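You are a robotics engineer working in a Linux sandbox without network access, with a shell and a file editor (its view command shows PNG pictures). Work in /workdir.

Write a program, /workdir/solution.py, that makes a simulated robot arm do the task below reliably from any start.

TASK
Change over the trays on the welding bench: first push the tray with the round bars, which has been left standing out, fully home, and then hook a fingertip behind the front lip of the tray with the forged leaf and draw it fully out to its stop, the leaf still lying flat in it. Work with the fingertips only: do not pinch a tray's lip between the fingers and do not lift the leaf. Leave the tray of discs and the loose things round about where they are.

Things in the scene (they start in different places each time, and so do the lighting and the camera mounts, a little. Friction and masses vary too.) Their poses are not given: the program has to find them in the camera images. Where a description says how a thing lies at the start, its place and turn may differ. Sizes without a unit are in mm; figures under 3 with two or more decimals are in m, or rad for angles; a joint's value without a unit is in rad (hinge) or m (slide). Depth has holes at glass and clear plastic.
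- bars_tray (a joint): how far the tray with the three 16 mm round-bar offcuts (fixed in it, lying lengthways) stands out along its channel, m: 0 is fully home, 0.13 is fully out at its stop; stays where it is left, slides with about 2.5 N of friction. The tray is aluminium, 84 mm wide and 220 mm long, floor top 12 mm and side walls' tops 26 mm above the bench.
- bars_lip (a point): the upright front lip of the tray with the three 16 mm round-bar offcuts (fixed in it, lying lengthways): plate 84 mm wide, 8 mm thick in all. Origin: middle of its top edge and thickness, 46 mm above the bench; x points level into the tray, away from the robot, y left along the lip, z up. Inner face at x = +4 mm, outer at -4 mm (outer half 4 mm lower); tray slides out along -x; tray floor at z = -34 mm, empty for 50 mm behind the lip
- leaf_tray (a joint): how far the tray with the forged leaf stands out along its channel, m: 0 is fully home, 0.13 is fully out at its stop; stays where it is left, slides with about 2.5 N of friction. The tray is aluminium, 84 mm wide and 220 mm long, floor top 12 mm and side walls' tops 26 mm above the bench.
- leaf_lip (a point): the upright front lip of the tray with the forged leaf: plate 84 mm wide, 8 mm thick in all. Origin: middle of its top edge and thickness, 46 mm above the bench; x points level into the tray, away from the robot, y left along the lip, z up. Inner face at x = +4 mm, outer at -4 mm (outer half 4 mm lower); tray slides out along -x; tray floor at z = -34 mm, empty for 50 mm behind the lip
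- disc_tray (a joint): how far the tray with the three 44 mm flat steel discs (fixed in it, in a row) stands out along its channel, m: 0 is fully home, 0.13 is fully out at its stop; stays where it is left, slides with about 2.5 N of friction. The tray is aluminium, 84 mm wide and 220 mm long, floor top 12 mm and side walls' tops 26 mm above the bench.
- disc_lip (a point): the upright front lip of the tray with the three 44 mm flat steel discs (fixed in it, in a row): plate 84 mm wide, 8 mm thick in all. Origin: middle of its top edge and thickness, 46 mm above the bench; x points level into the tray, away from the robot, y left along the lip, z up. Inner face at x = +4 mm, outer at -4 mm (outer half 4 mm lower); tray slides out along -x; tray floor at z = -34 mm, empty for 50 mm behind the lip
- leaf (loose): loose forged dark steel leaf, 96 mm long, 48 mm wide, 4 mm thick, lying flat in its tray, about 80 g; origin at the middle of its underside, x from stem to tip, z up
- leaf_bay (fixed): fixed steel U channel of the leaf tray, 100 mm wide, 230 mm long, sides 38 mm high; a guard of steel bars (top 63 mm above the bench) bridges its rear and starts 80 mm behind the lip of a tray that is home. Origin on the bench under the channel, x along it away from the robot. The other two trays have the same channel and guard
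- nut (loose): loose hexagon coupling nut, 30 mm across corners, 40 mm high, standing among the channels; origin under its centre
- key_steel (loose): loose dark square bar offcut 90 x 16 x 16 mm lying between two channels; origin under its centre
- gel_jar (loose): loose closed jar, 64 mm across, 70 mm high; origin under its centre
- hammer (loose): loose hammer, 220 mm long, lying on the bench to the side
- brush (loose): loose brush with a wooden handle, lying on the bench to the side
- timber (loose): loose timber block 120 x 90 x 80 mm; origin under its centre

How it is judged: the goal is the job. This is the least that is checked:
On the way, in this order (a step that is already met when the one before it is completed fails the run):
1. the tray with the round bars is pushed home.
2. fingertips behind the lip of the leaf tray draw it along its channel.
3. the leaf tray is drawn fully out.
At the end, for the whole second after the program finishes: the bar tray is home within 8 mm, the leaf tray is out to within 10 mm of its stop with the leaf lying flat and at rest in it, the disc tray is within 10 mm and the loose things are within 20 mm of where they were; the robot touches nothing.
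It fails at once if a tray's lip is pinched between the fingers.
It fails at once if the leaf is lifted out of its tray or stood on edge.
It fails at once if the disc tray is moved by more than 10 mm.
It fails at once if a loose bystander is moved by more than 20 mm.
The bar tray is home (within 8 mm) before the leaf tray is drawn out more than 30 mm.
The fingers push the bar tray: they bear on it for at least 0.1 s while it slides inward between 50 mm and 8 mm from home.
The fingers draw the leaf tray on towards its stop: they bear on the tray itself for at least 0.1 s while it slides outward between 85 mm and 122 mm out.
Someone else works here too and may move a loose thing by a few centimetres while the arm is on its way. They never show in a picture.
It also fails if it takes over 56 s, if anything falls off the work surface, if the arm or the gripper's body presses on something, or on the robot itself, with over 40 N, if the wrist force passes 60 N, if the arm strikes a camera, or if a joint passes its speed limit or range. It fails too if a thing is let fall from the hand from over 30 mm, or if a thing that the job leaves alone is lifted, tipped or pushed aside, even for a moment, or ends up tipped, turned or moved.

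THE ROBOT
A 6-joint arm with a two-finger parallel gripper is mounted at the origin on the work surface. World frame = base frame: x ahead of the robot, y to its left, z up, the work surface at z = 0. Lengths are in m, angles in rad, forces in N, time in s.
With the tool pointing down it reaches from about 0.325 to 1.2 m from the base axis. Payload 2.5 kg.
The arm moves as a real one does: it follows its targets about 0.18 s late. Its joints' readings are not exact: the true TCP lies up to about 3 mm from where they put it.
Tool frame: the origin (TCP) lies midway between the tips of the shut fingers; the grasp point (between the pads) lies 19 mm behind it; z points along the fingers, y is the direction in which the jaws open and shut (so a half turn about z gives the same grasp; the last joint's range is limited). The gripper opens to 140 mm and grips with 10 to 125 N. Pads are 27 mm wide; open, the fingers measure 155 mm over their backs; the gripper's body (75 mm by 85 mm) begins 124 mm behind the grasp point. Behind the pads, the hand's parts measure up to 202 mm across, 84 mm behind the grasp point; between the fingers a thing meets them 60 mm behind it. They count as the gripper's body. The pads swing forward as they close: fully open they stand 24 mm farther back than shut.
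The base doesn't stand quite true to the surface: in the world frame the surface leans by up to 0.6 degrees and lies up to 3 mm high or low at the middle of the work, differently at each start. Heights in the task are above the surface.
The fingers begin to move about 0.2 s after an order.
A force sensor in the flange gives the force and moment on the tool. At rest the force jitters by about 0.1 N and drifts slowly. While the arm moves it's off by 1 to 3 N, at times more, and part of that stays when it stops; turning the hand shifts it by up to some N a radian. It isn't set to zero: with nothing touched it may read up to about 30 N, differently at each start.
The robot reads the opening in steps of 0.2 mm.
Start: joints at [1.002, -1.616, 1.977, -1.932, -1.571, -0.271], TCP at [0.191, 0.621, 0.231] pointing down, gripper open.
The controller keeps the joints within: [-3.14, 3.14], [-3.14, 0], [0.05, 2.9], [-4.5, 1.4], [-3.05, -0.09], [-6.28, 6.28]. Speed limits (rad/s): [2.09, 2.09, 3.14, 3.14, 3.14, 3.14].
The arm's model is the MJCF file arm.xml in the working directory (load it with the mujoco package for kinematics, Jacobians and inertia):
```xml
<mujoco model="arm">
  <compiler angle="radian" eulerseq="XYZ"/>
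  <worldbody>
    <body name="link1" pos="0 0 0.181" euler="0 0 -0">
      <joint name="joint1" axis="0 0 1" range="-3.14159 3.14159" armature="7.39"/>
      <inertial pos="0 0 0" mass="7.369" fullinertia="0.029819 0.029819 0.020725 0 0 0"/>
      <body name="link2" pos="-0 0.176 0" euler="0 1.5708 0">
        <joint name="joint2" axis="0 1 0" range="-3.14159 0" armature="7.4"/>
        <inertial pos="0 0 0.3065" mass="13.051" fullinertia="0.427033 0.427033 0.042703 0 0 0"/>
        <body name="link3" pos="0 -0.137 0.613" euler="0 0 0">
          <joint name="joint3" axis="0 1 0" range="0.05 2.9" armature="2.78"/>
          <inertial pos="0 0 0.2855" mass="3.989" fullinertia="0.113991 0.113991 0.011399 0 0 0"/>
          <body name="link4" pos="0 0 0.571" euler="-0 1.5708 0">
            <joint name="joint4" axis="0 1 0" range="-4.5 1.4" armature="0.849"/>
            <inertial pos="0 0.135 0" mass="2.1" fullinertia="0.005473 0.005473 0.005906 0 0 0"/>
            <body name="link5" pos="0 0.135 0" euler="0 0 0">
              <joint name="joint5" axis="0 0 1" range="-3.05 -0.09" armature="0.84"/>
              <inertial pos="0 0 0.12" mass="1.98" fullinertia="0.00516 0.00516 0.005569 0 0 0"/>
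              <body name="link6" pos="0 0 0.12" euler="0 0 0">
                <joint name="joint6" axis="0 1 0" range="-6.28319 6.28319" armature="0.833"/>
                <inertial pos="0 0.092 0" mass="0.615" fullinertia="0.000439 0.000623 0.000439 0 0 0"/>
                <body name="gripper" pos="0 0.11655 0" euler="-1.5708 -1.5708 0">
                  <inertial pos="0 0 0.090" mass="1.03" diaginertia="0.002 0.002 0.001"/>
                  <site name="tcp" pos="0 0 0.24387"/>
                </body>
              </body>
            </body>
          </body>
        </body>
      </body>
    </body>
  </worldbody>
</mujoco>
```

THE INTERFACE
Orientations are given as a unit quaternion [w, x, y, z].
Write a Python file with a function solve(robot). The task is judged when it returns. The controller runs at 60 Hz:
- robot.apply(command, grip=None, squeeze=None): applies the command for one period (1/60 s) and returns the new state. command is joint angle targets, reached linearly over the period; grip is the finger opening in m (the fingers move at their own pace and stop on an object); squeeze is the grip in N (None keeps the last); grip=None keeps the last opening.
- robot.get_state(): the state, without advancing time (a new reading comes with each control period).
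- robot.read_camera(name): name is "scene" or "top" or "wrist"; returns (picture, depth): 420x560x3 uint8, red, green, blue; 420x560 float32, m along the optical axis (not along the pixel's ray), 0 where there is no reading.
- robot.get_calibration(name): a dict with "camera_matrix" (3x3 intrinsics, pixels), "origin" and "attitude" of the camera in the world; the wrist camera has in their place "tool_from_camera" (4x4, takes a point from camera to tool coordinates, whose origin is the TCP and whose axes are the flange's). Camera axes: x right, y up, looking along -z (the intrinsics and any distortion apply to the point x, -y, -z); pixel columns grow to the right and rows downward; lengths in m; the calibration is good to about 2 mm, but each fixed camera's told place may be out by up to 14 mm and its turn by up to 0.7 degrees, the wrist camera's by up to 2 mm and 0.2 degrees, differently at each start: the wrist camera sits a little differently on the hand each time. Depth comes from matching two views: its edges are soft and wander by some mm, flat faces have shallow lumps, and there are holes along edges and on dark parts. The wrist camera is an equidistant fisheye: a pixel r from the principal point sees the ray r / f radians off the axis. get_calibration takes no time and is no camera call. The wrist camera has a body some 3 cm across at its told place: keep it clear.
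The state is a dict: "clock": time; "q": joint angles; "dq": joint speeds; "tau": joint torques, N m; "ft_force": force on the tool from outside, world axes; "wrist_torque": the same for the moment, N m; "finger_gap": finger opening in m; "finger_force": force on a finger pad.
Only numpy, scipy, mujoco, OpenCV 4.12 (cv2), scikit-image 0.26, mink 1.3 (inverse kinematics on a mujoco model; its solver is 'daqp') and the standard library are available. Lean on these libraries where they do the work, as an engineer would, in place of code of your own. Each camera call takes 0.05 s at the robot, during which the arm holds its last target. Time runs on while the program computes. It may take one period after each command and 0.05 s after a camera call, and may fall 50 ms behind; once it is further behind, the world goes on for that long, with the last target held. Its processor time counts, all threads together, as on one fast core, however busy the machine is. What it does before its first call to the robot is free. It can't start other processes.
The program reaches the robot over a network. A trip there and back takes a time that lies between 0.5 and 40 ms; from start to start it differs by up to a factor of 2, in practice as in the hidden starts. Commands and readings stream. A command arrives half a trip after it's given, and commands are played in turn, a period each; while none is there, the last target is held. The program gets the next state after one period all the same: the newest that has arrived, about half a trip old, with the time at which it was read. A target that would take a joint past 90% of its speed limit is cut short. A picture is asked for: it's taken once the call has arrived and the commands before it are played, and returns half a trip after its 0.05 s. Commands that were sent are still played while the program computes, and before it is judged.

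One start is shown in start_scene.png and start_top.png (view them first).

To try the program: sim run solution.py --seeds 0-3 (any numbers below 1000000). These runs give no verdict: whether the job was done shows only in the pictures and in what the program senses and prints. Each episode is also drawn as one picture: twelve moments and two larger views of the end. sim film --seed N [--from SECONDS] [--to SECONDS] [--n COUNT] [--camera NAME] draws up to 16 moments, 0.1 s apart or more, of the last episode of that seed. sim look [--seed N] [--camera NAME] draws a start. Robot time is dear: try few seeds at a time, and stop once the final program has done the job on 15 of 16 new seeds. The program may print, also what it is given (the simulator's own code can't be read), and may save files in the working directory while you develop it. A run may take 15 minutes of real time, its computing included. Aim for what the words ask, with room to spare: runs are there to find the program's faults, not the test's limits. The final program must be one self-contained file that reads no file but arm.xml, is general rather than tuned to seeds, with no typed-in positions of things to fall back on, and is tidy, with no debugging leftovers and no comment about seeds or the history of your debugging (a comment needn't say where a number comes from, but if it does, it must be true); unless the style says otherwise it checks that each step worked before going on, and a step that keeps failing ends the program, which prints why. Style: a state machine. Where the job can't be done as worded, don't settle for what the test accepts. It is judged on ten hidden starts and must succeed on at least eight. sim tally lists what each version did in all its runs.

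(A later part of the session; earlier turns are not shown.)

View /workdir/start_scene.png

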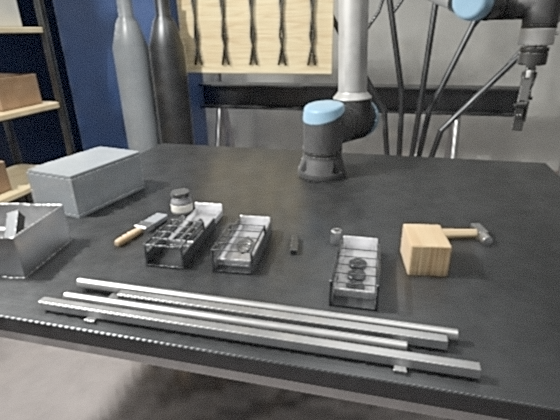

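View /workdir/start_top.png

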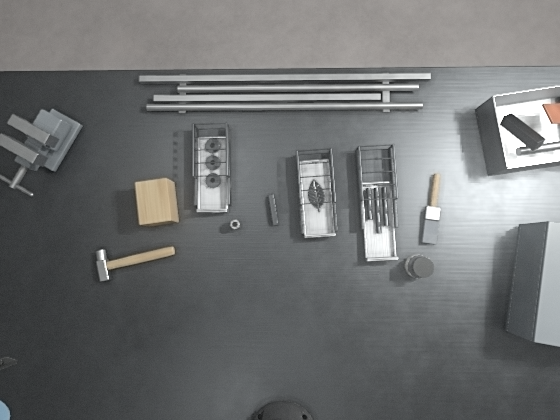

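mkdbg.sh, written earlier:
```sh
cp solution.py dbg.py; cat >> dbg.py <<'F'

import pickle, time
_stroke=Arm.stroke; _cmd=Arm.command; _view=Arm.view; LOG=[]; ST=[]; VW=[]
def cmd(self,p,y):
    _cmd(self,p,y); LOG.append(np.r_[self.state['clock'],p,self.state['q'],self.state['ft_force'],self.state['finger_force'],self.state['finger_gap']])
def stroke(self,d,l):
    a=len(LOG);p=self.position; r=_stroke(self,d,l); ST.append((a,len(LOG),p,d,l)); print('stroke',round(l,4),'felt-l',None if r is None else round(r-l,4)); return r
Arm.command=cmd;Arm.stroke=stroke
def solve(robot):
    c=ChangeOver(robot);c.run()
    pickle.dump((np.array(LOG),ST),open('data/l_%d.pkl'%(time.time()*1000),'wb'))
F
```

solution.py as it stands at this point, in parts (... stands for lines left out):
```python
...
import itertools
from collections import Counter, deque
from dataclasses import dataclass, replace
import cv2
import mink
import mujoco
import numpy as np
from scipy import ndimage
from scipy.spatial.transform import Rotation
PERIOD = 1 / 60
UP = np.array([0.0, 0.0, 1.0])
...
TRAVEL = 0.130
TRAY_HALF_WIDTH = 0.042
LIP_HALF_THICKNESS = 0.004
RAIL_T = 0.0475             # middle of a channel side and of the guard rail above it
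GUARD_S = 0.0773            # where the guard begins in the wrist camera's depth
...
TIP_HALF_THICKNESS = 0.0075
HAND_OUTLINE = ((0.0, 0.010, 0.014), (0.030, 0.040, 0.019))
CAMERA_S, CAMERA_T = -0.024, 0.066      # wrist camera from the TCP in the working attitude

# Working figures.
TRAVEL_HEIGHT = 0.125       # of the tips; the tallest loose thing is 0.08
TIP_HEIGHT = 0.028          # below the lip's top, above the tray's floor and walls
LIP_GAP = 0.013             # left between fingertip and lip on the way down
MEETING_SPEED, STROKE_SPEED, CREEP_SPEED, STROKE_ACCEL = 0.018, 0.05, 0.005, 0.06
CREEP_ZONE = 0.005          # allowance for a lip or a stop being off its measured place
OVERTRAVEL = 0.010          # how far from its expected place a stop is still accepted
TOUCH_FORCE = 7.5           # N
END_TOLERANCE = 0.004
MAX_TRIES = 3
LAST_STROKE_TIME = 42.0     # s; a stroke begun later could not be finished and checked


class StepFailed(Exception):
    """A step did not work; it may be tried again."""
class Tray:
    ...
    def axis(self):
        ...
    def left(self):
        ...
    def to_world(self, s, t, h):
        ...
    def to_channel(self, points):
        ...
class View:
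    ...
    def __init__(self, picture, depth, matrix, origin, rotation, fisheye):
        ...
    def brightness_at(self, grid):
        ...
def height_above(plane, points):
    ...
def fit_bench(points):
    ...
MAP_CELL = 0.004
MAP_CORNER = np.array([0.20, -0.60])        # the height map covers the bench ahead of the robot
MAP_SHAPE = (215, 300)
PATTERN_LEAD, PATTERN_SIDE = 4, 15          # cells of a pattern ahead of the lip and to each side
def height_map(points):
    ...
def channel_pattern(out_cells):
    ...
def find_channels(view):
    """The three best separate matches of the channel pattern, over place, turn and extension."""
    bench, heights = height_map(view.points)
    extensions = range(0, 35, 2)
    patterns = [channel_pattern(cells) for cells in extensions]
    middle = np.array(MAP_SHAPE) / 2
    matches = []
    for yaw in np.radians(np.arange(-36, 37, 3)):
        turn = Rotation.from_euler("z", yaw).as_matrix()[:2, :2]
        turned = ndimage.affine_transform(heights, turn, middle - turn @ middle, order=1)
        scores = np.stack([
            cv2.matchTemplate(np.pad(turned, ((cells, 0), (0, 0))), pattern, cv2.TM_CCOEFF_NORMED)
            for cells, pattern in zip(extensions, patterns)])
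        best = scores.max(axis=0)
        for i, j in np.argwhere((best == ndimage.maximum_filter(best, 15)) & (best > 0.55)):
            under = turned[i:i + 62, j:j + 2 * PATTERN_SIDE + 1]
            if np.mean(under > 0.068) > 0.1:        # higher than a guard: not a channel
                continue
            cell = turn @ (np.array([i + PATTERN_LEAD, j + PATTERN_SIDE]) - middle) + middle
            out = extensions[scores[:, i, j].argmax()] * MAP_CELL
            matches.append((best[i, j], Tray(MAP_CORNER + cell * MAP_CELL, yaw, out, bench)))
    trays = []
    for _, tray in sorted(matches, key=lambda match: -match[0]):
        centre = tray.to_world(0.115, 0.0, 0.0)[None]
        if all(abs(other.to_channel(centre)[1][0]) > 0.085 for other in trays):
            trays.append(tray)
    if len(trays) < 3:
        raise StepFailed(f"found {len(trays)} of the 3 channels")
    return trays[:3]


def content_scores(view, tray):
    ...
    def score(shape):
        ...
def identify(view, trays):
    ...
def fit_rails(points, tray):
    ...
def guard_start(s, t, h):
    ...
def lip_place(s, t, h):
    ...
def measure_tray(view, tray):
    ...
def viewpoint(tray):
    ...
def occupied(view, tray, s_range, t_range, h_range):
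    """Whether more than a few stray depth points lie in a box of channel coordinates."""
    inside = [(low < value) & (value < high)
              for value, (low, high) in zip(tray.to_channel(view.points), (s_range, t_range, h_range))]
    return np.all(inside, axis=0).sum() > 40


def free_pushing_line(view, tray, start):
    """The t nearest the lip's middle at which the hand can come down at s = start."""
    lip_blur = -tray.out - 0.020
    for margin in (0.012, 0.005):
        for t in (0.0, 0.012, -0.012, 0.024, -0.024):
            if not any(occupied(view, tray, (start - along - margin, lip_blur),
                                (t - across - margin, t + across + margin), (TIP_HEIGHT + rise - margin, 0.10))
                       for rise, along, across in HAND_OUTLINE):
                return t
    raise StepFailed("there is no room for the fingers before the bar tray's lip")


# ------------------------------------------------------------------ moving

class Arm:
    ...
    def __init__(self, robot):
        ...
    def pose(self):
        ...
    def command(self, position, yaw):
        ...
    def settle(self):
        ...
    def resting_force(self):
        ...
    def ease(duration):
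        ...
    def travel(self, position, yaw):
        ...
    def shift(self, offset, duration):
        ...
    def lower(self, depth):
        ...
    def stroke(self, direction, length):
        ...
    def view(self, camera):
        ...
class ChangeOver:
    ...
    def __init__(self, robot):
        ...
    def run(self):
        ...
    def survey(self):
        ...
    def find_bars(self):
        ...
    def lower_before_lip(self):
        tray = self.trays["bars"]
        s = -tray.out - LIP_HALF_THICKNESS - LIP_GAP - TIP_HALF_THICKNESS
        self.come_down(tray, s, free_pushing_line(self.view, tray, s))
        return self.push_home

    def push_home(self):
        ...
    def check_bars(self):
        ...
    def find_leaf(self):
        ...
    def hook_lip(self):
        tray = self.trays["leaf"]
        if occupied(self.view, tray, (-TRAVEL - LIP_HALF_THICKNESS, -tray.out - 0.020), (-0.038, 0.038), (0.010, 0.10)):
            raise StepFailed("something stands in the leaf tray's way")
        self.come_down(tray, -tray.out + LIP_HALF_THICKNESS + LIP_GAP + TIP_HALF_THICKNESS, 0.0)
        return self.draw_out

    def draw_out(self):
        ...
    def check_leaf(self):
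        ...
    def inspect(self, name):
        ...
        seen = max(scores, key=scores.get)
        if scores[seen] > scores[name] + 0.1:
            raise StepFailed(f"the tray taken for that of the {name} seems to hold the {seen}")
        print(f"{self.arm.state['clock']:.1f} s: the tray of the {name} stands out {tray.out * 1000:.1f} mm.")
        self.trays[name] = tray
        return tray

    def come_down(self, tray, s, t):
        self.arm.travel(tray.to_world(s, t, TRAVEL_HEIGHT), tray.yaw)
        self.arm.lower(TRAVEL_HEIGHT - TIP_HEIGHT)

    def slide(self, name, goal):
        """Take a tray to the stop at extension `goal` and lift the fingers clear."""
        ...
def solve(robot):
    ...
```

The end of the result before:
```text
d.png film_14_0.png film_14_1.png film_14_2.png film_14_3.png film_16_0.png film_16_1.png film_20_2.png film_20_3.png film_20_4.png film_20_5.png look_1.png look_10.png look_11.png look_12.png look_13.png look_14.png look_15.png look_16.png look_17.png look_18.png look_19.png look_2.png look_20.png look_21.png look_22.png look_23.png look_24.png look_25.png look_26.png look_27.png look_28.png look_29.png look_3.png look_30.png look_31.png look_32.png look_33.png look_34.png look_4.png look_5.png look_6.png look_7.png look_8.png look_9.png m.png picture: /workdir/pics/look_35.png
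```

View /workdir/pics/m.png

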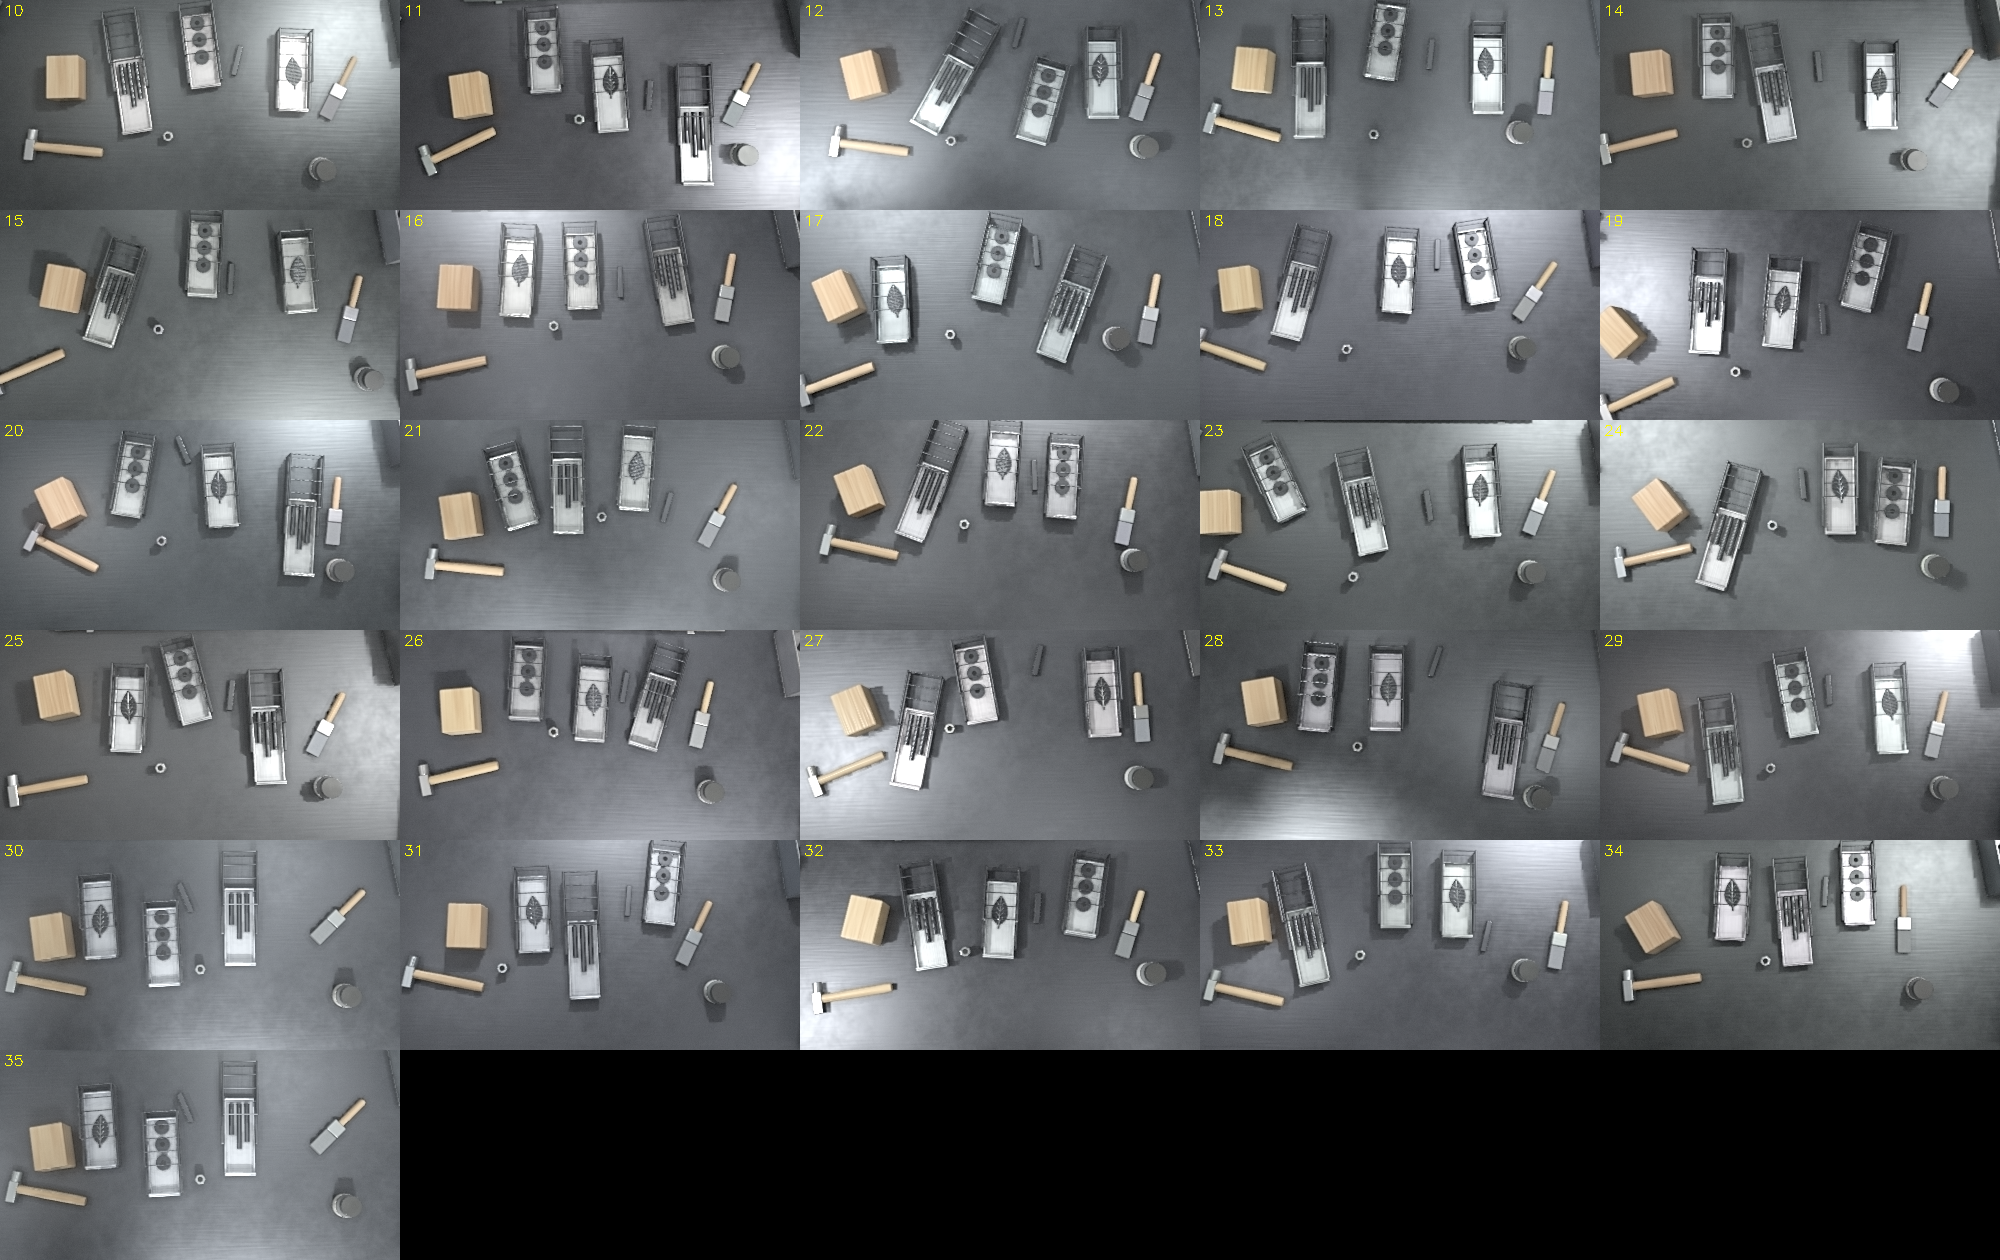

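```bash
cd /workdir; python - <<'E'
s=open('solution.py').read()
def rep(a,b):
    global s
    assert s.count(a)==1,a
    s=s.replace(a,b)
rep("np.arange(-36, 37, 3)","np.arange(-42, 43, 3)")
a=s.index('def free_pushing_line');b=s.index('    raise StepFailed("there is no room')
s=s[:a]+'''def free_pushing_line(view, tray, start):
    """The t and h, nearest the lip's middle, at which the hand can come down at s = start."""
    lip_blur = -tray.out - 0.020
    for margin, h in ((0.012, TIP_HEIGHT), (0.006, TIP_HEIGHT), (0.005, HIGH_TIP_HEIGHT)):
        for t in (0.0, 0.012, -0.012, 0.024, -0.024):
            if not any(occupied(view, tray, (start - along - margin, lip_blur),
                                (t - across - margin, t + across + margin), (h + rise - margin, 0.10))
                       for rise, along, across in HAND_OUTLINE):
                return t, h
'''+s[b:]
rep("LIP_GAP = 0.013 ","HIGH_TIP_HEIGHT = 0.034     # for pushing from over something low that lies before the lip\nLIP_GAP = 0.013 ")
rep("s, free_pushing_line(","s, *free_pushing_line(")
rep("TIP_HALF_THICKNESS, 0.0)","TIP_HALF_THICKNESS, 0.0, TIP_HEIGHT)")
rep("def come_down(self, tray, s, t):","def come_down(self, tray, s, t, h):")
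rep("self.arm.lower(TRAVEL_HEIGHT - TIP_HEIGHT)","self.arm.lower(TRAVEL_HEIGHT - h)")
rep("(-TRAVEL - LIP_HALF_THICKNESS, -tray.out - 0.020), (-0.038, 0.038), (0.010, 0.10)","(-TRAVEL, -tray.out - 0.020), (-0.038, 0.038), (0.012, 0.10)")
open('solution.py','w').write(s)
E
sh mkdbg.sh; cp dbg.py dbg2.py; echo "free_pushing_line=lambda v,t,s:(0.024,HIGH_TIP_HEIGHT)" >> dbg2.py
for s in 17 18 20 35; do sim run dbg.py --seeds $s | grep -v -e drawn -e printed -e '1 run'; done; sim run dbg2.py --seeds 27;  python -c "
import cv2,glob,numpy as np
cv2.imwrite('pics/m.png',np.vstack([cv2.imread(f) for f in sorted(glob.glob('data/ba*'))[-5:]]))"
```

View /workdir/pics/m.png

```text
seed 17: ran (33.23 s, 0.58 s of it while the program computed)
  peaks (forces smoothed over 0.04 s; joint_speed as a share of its limit): {'wrist_N': 14.47, 'joint_speed': 0.57}
    3.8 s: the tray of the bars stands out 125.4 mm.
    stroke 0.1384 felt-l -0.0008
    15.3 s: the tray of the bars stands out 2.5 mm.
    17.4 s: the tray of the leaf stands out 25.9 mm.
    stroke 0.1171 felt-l 0.0009
    28.6 s: the tray of the leaf stands out 130.2 mm.
    Done: the bar tray is home and the leaf tray is out with the leaf flat in it.
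seed 18: ran (33.72 s, 0.57 s of it while the program computed)
  peaks (forces smoothed over 0.04 s; joint_speed as a share of its limit): {'wrist_N': 17.12, 'joint_speed': 0.57}
    3.9 s: the tray of the bars stands out 120.0 mm.
    stroke 0.133 felt-l -0.0024
    14.9 s: the tray of the bars stands out 0.8 mm.
    17.8 s: the tray of the leaf stands out 29.4 mm.
    stroke 0.1136 felt-l 0.002
    29.2 s: the tray of the leaf stands out 130.8 mm.
    Done: the bar tray is home and the leaf tray is out with the leaf flat in it.
seed 20: ran (32.77 s, 0.52 s of it while the program computed)
  peaks (forces smoothed over 0.04 s; joint_speed as a share of its limit): {'wrist_N': 16.35, 'joint_speed': 0.56}
    2.8 s: the tray of the bars stands out 64.3 mm.
    stroke 0.0773 felt-l 0.0002
    13.3 s: the tray of the bars stands out 0.3 mm.
    16.5 s: the tray of the leaf stands out 1.4 mm.
    stroke 0.1416 felt-l -0.0
    28.1 s: the tray of the leaf stands out 130.2 mm.
    Done: the bar tray is home and the leaf tray is out with the leaf flat in it.
seed 35: ran (31.17 s, 0.49 s of it while the program computed)
  peaks (forces smoothed over 0.04 s; joint_speed as a share of its limit): {'wrist_N': 15.15, 'joint_speed': 0.54}
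    3.5 s: the tray of the bars stands out 84.8 mm.
    stroke 0.0978 felt-l -0.0014
    14.0 s: the tray of the bars stands out 0.8 mm.
    15.8 s: the tray of the leaf stands out 0.0 mm.
    stroke 0.143 felt-l 0.0003
    27.5 s: the tray of the leaf stands out 130.9 mm.
    Done: the bar tray is home and the leaf tray is out with the leaf flat in it.
seed 27: ran (33.45 s, 0.88 s of it while the program computed)
  peaks (forces smoothed over 0.04 s; joint_speed as a share of its limit): {'wrist_N': 19.52, 'joint_speed': 0.52}
  printed:
    4.1 s: the tray of the bars stands out 119.2 mm.
    stroke 0.1322 felt-l -0.0025
    15.1 s: the tray of the bars stands out 0.2 mm.
    17.6 s: the tray of the leaf stands out 8.8 mm.
    stroke 0.1342 felt-l 0.0018
    29.3 s: the tray of the leaf stands out 130.1 mm.
    Done: the bar tray is home and the leaf tray is out with the leaf flat in it.
seed 27 drawn, picture: /workdir/pics/film_25_27.png
1 run
```

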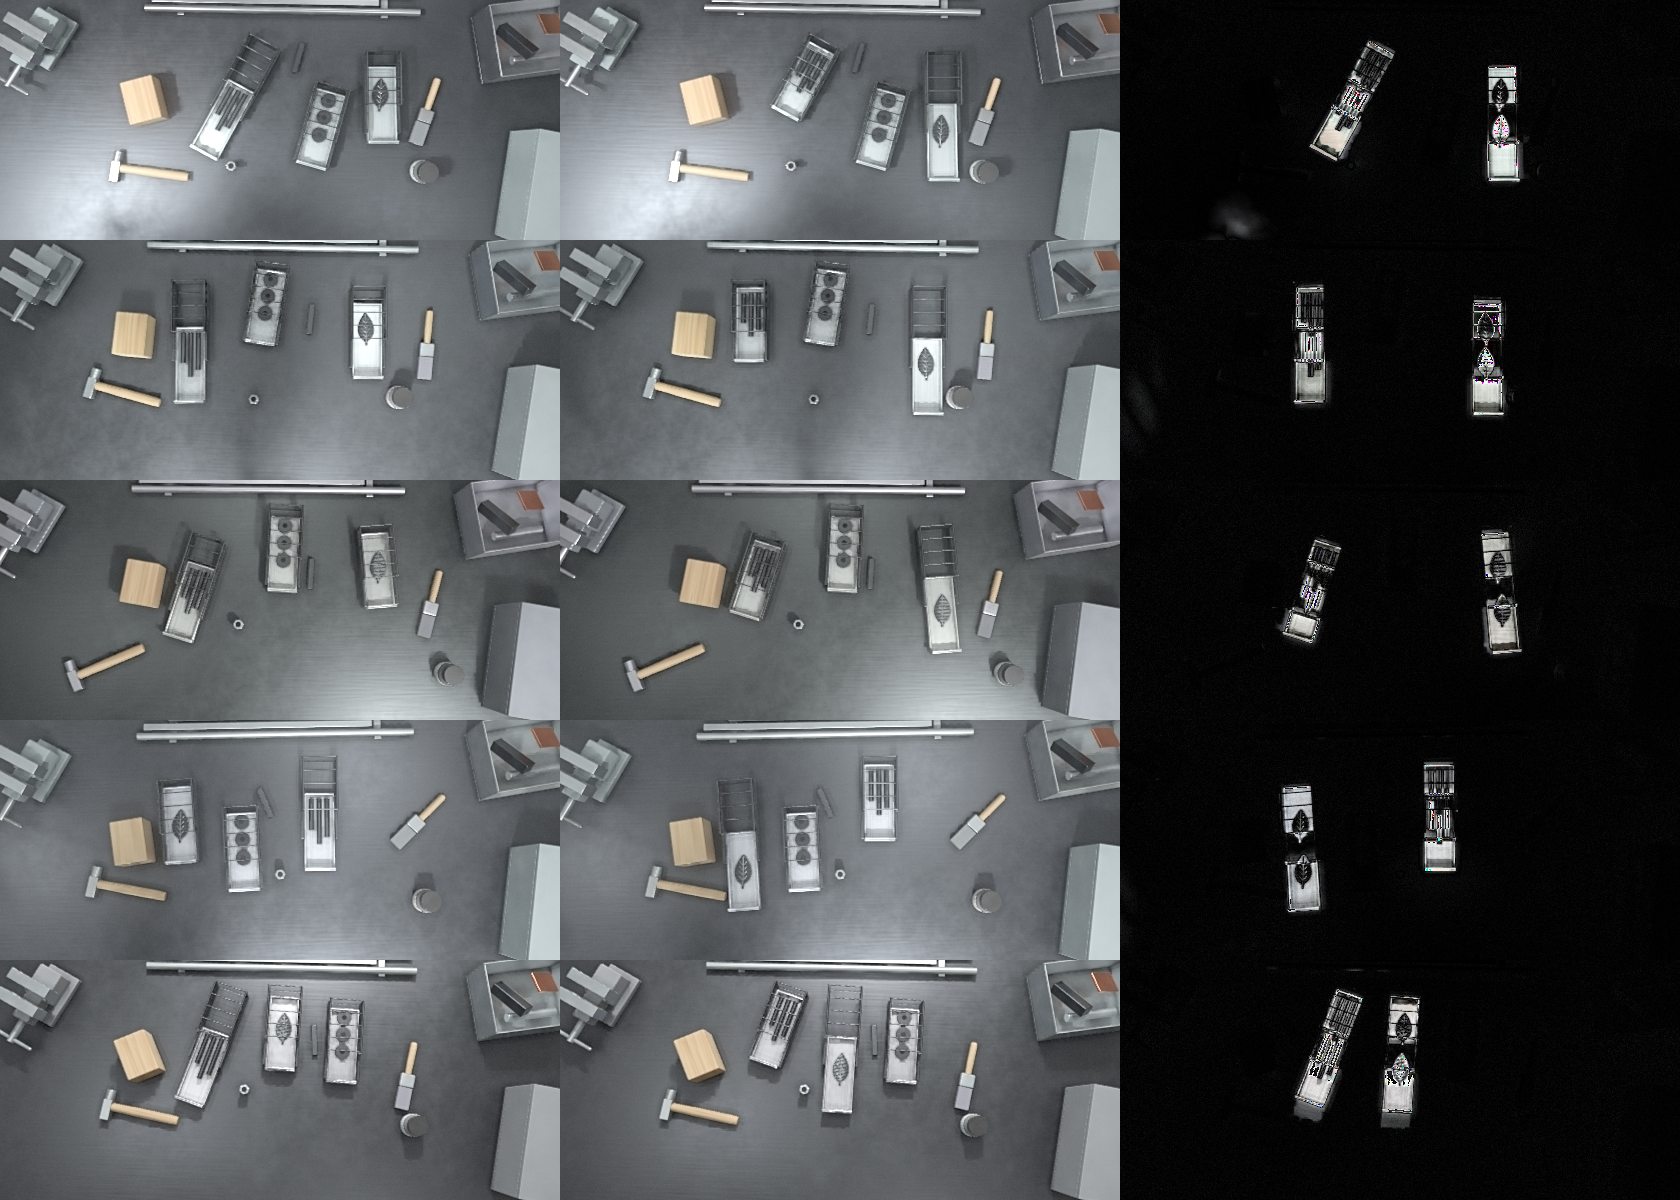

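```bash
cd /workdir; sed -i 's/^END_TOLERANCE = 0.004/END_TOLERANCE = 0.005       # of the camera'"'"'s check that a tray is at its stop/' solution.py; sed -n 1,60p solution.py; sed -n '/^class ChangeOver/,$p' solution.py | sed -n 75,130p; sim run solution.py --seeds 1000-1007 | grep -v printed
```

```text
"""Tray change-over: push the bar tray home, then draw the leaf tray out to its stop.

The top camera finds the three channels and tells the trays apart by their contents;
the wrist camera measures a tray before and after it is moved. The fingers stay shut
and point down with the jaw axis along the channel, so that only the back of one
fingertip meets a lip. Each stroke ends on the feel of the tray's stop.

Channel coordinates: s runs into the channel from the lip of a tray that is home,
t to the left of the centre line, h up from the bench.
"""
import itertools
from collections import Counter, deque
from dataclasses import dataclass, replace

import cv2
import mink
import mujoco
import numpy as np
from scipy import ndimage
from scipy.spatial.transform import Rotation

PERIOD = 1 / 60
UP = np.array([0.0, 0.0, 1.0])

# Trays and channels, m.
TRAVEL = 0.130
TRAY_HALF_WIDTH = 0.042
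LIP_HALF_THICKNESS = 0.004
RAIL_T = 0.0475             # middle of a channel side and of the guard rail above it
GUARD_S = 0.0773            # where the guard begins in the wrist camera's depth

# The shut hand, m: (height above the tips, half size along s, half size along t).
TIP_HALF_THICKNESS = 0.0075
HAND_OUTLINE = ((0.0, 0.010, 0.014), (0.030, 0.040, 0.019))
CAMERA_S, CAMERA_T = -0.024, 0.066      # wrist camera from the TCP in the working attitude

# Working figures.
TRAVEL_HEIGHT = 0.125       # of the tips; the tallest loose thing is 0.08
TIP_HEIGHT = 0.028          # below the lip's top, above the tray's floor and walls
HIGH_TIP_HEIGHT = 0.034     # for pushing from over something low that lies before the lip
LIP_GAP = 0.013             # left between fingertip and lip on the way down
MEETING_SPEED, STROKE_SPEED, CREEP_SPEED, STROKE_ACCEL = 0.018, 0.05, 0.005, 0.06
CREEP_ZONE = 0.005          # allowance for a lip or a stop being off its measured place
OVERTRAVEL = 0.010          # how far from its expected place a stop is still accepted
TOUCH_FORCE = 7.5           # N
END_TOLERANCE = 0.005       # of the camera's check that a tray is at its stop
MAX_TRIES = 3
LAST_STROKE_TIME = 42.0     # s; a stroke begun later could not be finished and checked


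class StepFailed(Exception):
    """A step did not work; it may be tried again."""


@dataclass(frozen=True)
class Tray:
    home: np.ndarray        # world xy of the lip when the tray is home
    yaw: float
    out: float              # how far the tray stands out
    bench: np.ndarray       # the bench's plane: z = bench . (x, y, 1)
    def draw_out(self):
        self.slide("leaf", TRAVEL)
        return self.check_leaf

    def check_leaf(self):
        tray = self.inspect("leaf")
        if tray.out < TRAVEL - END_TOLERANCE:
            raise StepFailed(f"the leaf tray is only {tray.out * 1000:.0f} mm out")
        if occupied(self.view, tray, (0.02 - tray.out, 0.19 - tray.out), (-0.028, 0.028), (0.026, 0.10)):
            raise StepFailed("the leaf does not lie flat")
        return None

    def inspect(self, name):
        """Measure a tray with the wrist camera, once more if seen off centre, and confirm its contents."""
        tray = self.trays[name]
        for _ in range(2):
            self.arm.travel(viewpoint(tray), tray.yaw)
            self.view = self.arm.view("wrist")
            tray = measure_tray(self.view, tray)
            if np.linalg.norm(viewpoint(tray) - self.arm.position) < 0.015:
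                break
        scores = content_scores(self.view, tray)
        seen = max(scores, key=scores.get)
        if scores[seen] > scores[name] + 0.1:
            raise StepFailed(f"the tray taken for that of the {name} seems to hold the {seen}")
        print(f"{self.arm.state['clock']:.1f} s: the tray of the {name} stands out {tray.out * 1000:.1f} mm.")
        self.trays[name] = tray
        return tray

    def come_down(self, tray, s, t, h):
        self.arm.travel(tray.to_world(s, t, TRAVEL_HEIGHT), tray.yaw)
        self.arm.lower(TRAVEL_HEIGHT - h)

    def slide(self, name, goal):
        """Take a tray to the stop at extension `goal` and lift the fingers clear."""
        tray = self.trays[name]
        way = tray.to_world(-goal, 0.0, 0.0) - tray.to_world(-tray.out, 0.0, 0.0)
        length = np.linalg.norm(way)
        felt = self.arm.stroke(way / length, length + LIP_GAP)
        self.arm.shift((TRAVEL_HEIGHT - TIP_HEIGHT) * UP, 1.0)
        self.trays[name] = replace(tray, out=goal)
        if felt is None:
            raise StepFailed("the fingers felt no stop")
        short = length + LIP_GAP - felt
        if short > OVERTRAVEL:
            raise StepFailed(f"the fingers met resistance {short * 1000:.0f} mm before the stop")


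def solve(robot):
    ChangeOver(robot).run()
seed 1000: ran (30.62 s, 0.62 s of it while the program computed)
  peaks (forces smoothed over 0.04 s; joint_speed as a share of its limit): {'wrist_N': 21.38, 'joint_speed': 0.6}
    3.6 s: the tray of the bars stands out 124.7 mm.
    15.1 s: the tray of the bars stands out 1.7 mm.
    17.6 s: the tray of the leaf stands out 22.0 mm.
    29.2 s: the tray of the leaf stands out 130.7 mm.
    Done: the bar tray is home and the leaf tray is out with the leaf flat in it.
seed 1001: ran (28.92 s, 0.78 s of it while the program computed)
  peaks (forces smoothed over 0.04 s; joint_speed as a share of its limit): {'wrist_N': 16.37, 'joint_speed': 0.57}
    4.3 s: the tray of the bars stands out 78.1 mm.
    14.3 s: the tray of the bars stands out 0.3 mm.
    16.1 s: the tray of the leaf stands out 13.8 mm.
    27.6 s: the tray of the leaf stands out 130.9 mm.
    Done: the bar tray is home and the leaf tray is out with the leaf flat in it.
seed 1002: ran (32.34 s, 0.74 s of it while the program computed)
  peaks (forces smoothed over 0.04 s; joint_speed as a share of its limit): {'wrist_N': 14.81, 'joint_speed': 0.51}
    4.7 s: the tray of the bars stands out 123.3 mm.
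    16.5 s: the tray of the bars stands out 0.6 mm.
    19.4 s: the tray of the leaf stands out 8.8 mm.
    31.0 s: the tray of the leaf stands out 128.9 mm.
    Done: the bar tray is home and the leaf tray is out with the leaf flat in it.
seed 1003: ran (28.55 s, 0.73 s of it while the program computed)
  peaks (forces smoothed over 0.04 s; joint_speed as a share of its limit): {'wrist_N': 17.07, 'joint_speed': 0.47}
    2.8 s: the tray of the bars stands out 115.7 mm.
    14.2 s: the tray of the bars stands out 0.7 mm.
    15.7 s: the tray of the leaf stands out 11.8 mm.
    27.2 s: the tray of the leaf stands out 130.6 mm.
    Done: the bar tray is home and the leaf tray is out with the leaf flat in it.
seed 1004: ran (30.62 s, 0.69 s of it while the program computed)
  peaks (forces smoothed over 0.04 s; joint_speed as a share of its limit): {'wrist_N': 15.91, 'joint_speed': 0.59}
    4.5 s: the tray of the bars stands out 81.1 mm.
    15.2 s: the tray of the bars stands out 0.2 mm.
    17.9 s: the tray of the leaf stands out 29.3 mm.
    29.2 s: the tray of the leaf stands out 130.0 mm.
    Done: the bar tray is home and the leaf tray is out with the leaf flat in it.
seed 1005: ran (30.93 s, 0.75 s of it while the program computed)
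  peaks (forces smoothed over 0.04 s; joint_speed as a share of its limit): {'wrist_N': 15.7, 'joint_speed': 0.58}
    4.5 s: the tray of the bars stands out 93.7 mm.
    15.1 s: the tray of the bars stands out 1.0 mm.
    17.9 s: the tray of the leaf stands out 15.4 mm.
    29.6 s: the tray of the leaf stands out 130.4 mm.
    Done: the bar tray is home and the leaf tray is out with the leaf flat in it.
seed 1006: ran (30.09 s, 0.7 s of it while the program computed)
  peaks (forces smoothed over 0.04 s; joint_speed as a share of its limit): {'wrist_N': 15.86, 'joint_speed': 0.48}
    3.7 s: the tray of the bars stands out 90.4 mm.
    14.9 s: the tray of the bars stands out 0.3 mm.
    17.5 s: the tray of the leaf stands out 24.5 mm.
    28.7 s: the tray of the leaf stands out 133.0 mm.
    Done: the bar tray is home and the leaf tray is out with the leaf flat in it.
seed 1007: ran (29.94 s, 0.86 s of it while the program computed)
  peaks (forces smoothed over 0.04 s; joint_speed as a share of its limit): {'wrist_N': 16.62, 'joint_speed': 0.48}
    3.0 s: the tray of the bars stands out 124.9 mm.
    14.4 s: the tray of the bars stands out 1.2 mm.
    17.3 s: the tray of the leaf stands out 26.2 mm.
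    28.5 s: the tray of the leaf stands out 130.7 mm.
    Done: the bar tray is home and the leaf tray is out with the leaf flat in it.
seed 1000 drawn, picture: /workdir/pics/film_33_1000.png
seed 1001 drawn, picture: /workdir/pics/film_33_1001.png
seed 1002 drawn, picture: /workdir/pics/film_33_1002.png
seed 1003 drawn, picture: /workdir/pics/film_33_1003.png
seed 1004 drawn, picture: /workdir/pics/film_33_1004.png
seed 1005 drawn, picture: /workdir/pics/film_33_1005.png
seed 1006 drawn, picture: /workdir/pics/film_33_1006.png
seed 1007 drawn, picture: /workdir/pics/film_33_1007.png
8 run
```

```bash
cd /workdir; sim run solution.py --seeds 1008-1015 | grep -v -e printed -e drawn; python - <<'E'
import cv2,glob,numpy as np,subprocess
for n,S in enumerate((range(1000,1008),range(1008,1016))):
    T=[]
    for s in S:
        f=cv2.imread(glob.glob('pics/film_*_%d.png'%s)[0])
        p=subprocess.run(['sim','look','--seed',str(s),'--camera','top'],capture_output=True,text=True).stdout.split()[-1]
        a=cv2.imread(p);b=cv2.resize(f[675:,600:],(560,420));w=cv2.resize(f[675:,:600],(280,210))
        c=(slice(105,315),slice(80,480))
        T.append(cv2.putText(np.hstack([b[c],cv2.absdiff(a,b)[c]*2,w[:,40:260]]),str(s),(3,15),0,.5,(0,255,255)))
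    cv2.imwrite('pics/end%d.png'%n,np.vstack([np.hstack(T[i:i+2]) for i in range(0,8,2)]))
E
sim tally
```

View /workdir/pics/end0.png

View /workdir/pics/end1.png

```text
seed 1008: ran (31.32 s, 0.93 s of it while the program computed)
  peaks (forces smoothed over 0.04 s; joint_speed as a share of its limit): {'wrist_N': 16.67, 'joint_speed': 0.47}
    4.5 s: the tray of the bars stands out 87.7 mm.
    15.8 s: the tray of the bars stands out 1.0 mm.
    18.9 s: the tray of the leaf stands out 27.5 mm.
    29.9 s: the tray of the leaf stands out 128.5 mm.
    Done: the bar tray is home and the leaf tray is out with the leaf flat in it.
seed 1009: ran (31.46 s, 0.83 s of it while the program computed)
  peaks (forces smoothed over 0.04 s; joint_speed as a share of its limit): {'wrist_N': 16.3, 'joint_speed': 0.59}
    4.7 s: the tray of the bars stands out 77.8 mm.
    15.5 s: the tray of the bars stands out 1.6 mm.
    18.7 s: the tray of the leaf stands out 8.4 mm.
    30.1 s: the tray of the leaf stands out 129.5 mm.
    Done: the bar tray is home and the leaf tray is out with the leaf flat in it.
seed 1010: ran (29.29 s, 0.42 s of it while the program computed)
  peaks (forces smoothed over 0.04 s; joint_speed as a share of its limit): {'wrist_N': 16.62, 'joint_speed': 0.63}
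    3.2 s: the tray of the bars stands out 125.4 mm.
    14.5 s: the tray of the bars stands out -0.2 mm.
    16.3 s: the tray of the leaf stands out 22.5 mm.
    27.9 s: the tray of the leaf stands out 131.7 mm.
    Done: the bar tray is home and the leaf tray is out with the leaf flat in it.
seed 1011: ran (31.12 s, 0.72 s of it while the program computed)
  peaks (forces smoothed over 0.04 s; joint_speed as a share of its limit): {'wrist_N': 18.18, 'joint_speed': 0.53}
    4.0 s: the tray of the bars stands out 103.0 mm.
    15.2 s: the tray of the bars stands out 0.7 mm.
    18.2 s: the tray of the leaf stands out 0.5 mm.
    29.8 s: the tray of the leaf stands out 130.0 mm.
    Done: the bar tray is home and the leaf tray is out with the leaf flat in it.
seed 1012: ran (30.0 s, 0.68 s of it while the program computed)
  peaks (forces smoothed over 0.04 s; joint_speed as a share of its limit): {'wrist_N': 15.82, 'joint_speed': 0.45}
    3.8 s: the tray of the bars stands out 118.8 mm.
    15.3 s: the tray of the bars stands out 0.6 mm.
    17.7 s: the tray of the leaf stands out 13.9 mm.
    28.6 s: the tray of the leaf stands out 131.4 mm.
    Done: the bar tray is home and the leaf tray is out with the leaf flat in it.
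seed 1013: ran (29.12 s, 0.73 s of it while the program computed)
  peaks (forces smoothed over 0.04 s; joint_speed as a share of its limit): {'wrist_N': 14.94, 'joint_speed': 0.53}
    3.5 s: the tray of the bars stands out 108.2 mm.
    14.9 s: the tray of the bars stands out 0.7 mm.
    16.5 s: the tray of the leaf stands out 25.5 mm.
    27.8 s: the tray of the leaf stands out 128.0 mm.
    Done: the bar tray is home and the leaf tray is out with the leaf flat in it.
seed 1014: ran (28.67 s, 0.6 s of it while the program computed)
  peaks (forces smoothed over 0.04 s; joint_speed as a share of its limit): {'wrist_N': 16.79, 'joint_speed': 0.52}
    2.8 s: the tray of the bars stands out 98.7 mm.
    14.0 s: the tray of the bars stands out -0.5 mm.
    15.7 s: the tray of the leaf stands out 5.2 mm.
    27.3 s: the tray of the leaf stands out 128.2 mm.
    Done: the bar tray is home and the leaf tray is out with the leaf flat in it.
seed 1015: ran (30.53 s, 0.82 s of it while the program computed)
  peaks (forces smoothed over 0.04 s; joint_speed as a share of its limit): {'wrist_N': 17.13, 'joint_speed': 0.55}
    4.2 s: the tray of the bars stands out 107.2 mm.
    15.0 s: the tray of the bars stands out -0.1 mm.
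    17.5 s: the tray of the leaf stands out 21.0 mm.
    29.2 s: the tray of the leaf stands out 130.9 mm.
    Done: the bar tray is home and the leaf tray is out with the leaf flat in it.
8 run
version 1, grab.py: 1 runs, on seeds 0; peak wrist force 0 N, highest fall 0 mm, largest shift of a thing to be left alone 0 mm
version 2, grab.py: 9 runs, on seeds 1-9; peak wrist force 0 N, highest fall 0 mm, largest shift of a thing to be left alone 0 mm
version 3, survey.py: 4 runs, on seeds 0-3; peak wrist force 3 N, highest fall 0 mm, largest shift of a thing to be left alone 0 mm
version 4, dbg.py: 2 runs, on seeds 0-1; peak wrist force 17 N, highest fall 0 mm, largest shift of a thing to be left alone 0 mm
version 5, dbg.py: 4 runs, on seeds 2-5; peak wrist force 20 N, highest fall 0 mm, largest shift of a thing to be left alone 0 mm
version 6, dbg.py: 4 runs, on seeds 17-18,20,35; peak wrist force 17 N, highest fall 0 mm, largest shift of a thing to be left alone 0 mm
version 7, dbg2.py: 1 runs, on seeds 27; peak wrist force 20 N, highest fall 0 mm, largest shift of a thing to be left alone 0 mm
version 8, solution.py as it stands: 16 runs, on seeds 1000-1015; peak wrist force 21 N, highest fall 0 mm, largest shift of a thing to be left alone 0 mm
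```

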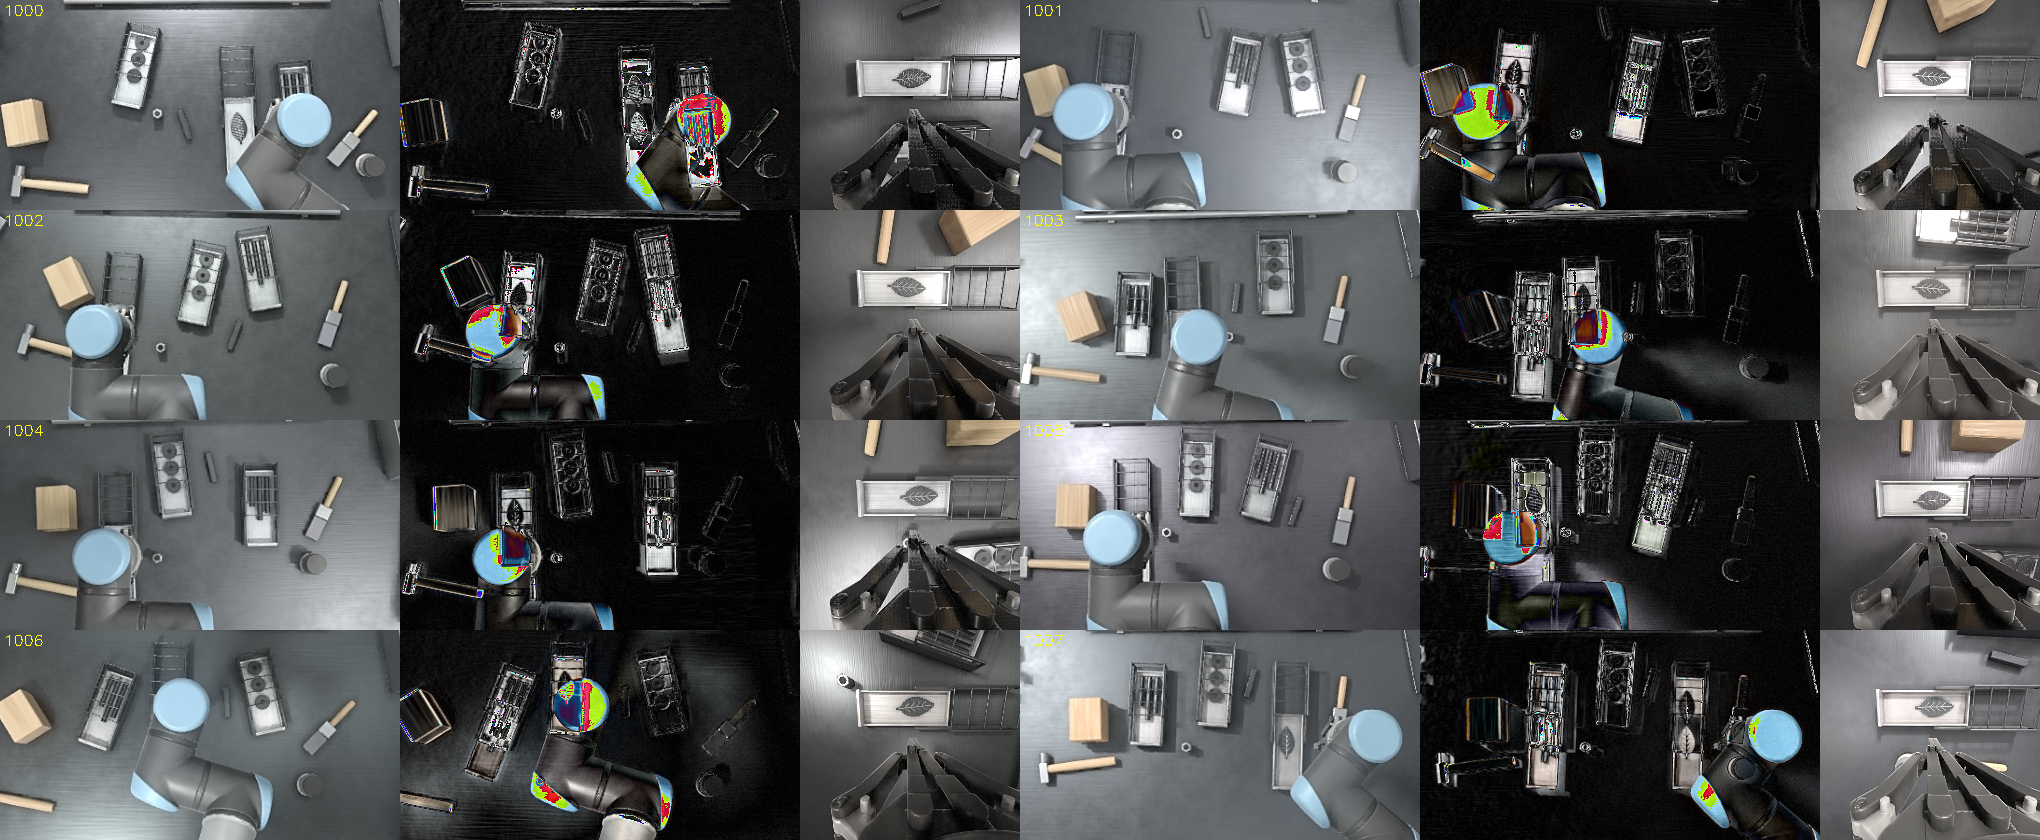

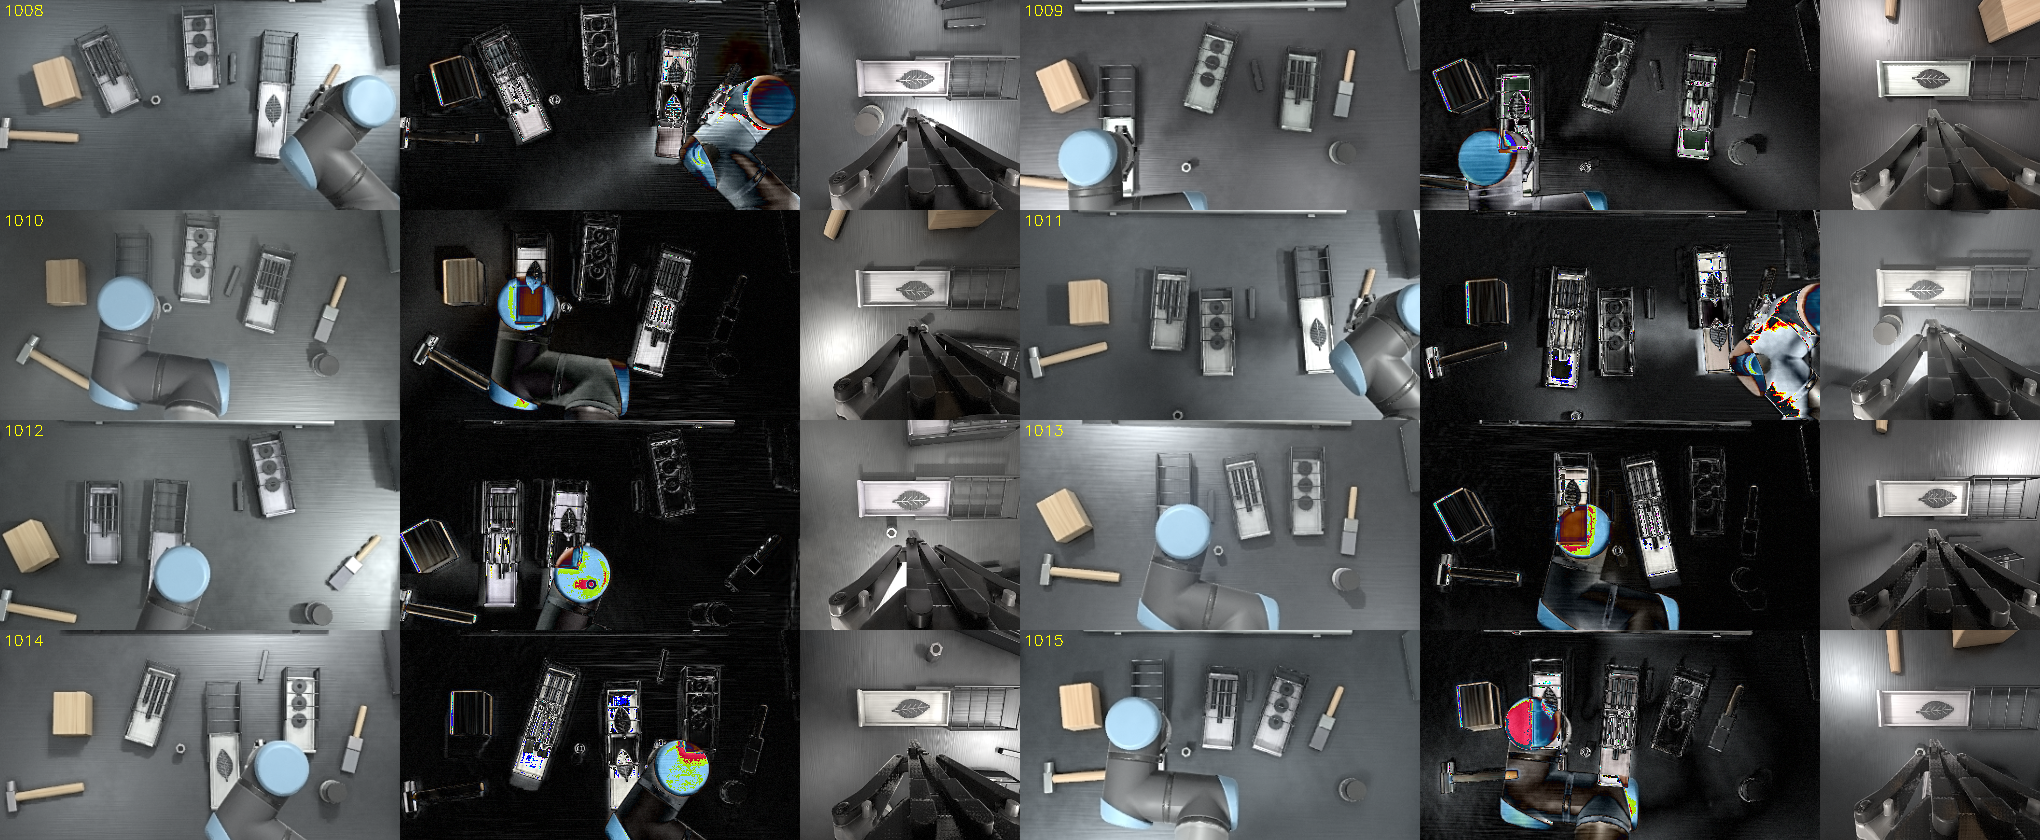

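```bash
cd /workdir; rm -rf data __pycache__ dbg.py dbg2.py grab.py m.py mkdbg.sh off.py ortho.py per.py pl.py prof.py survey.py w.py; ls
```

```text
arm.xml
pics
solution.py
start_scene.png
start_top.png
```

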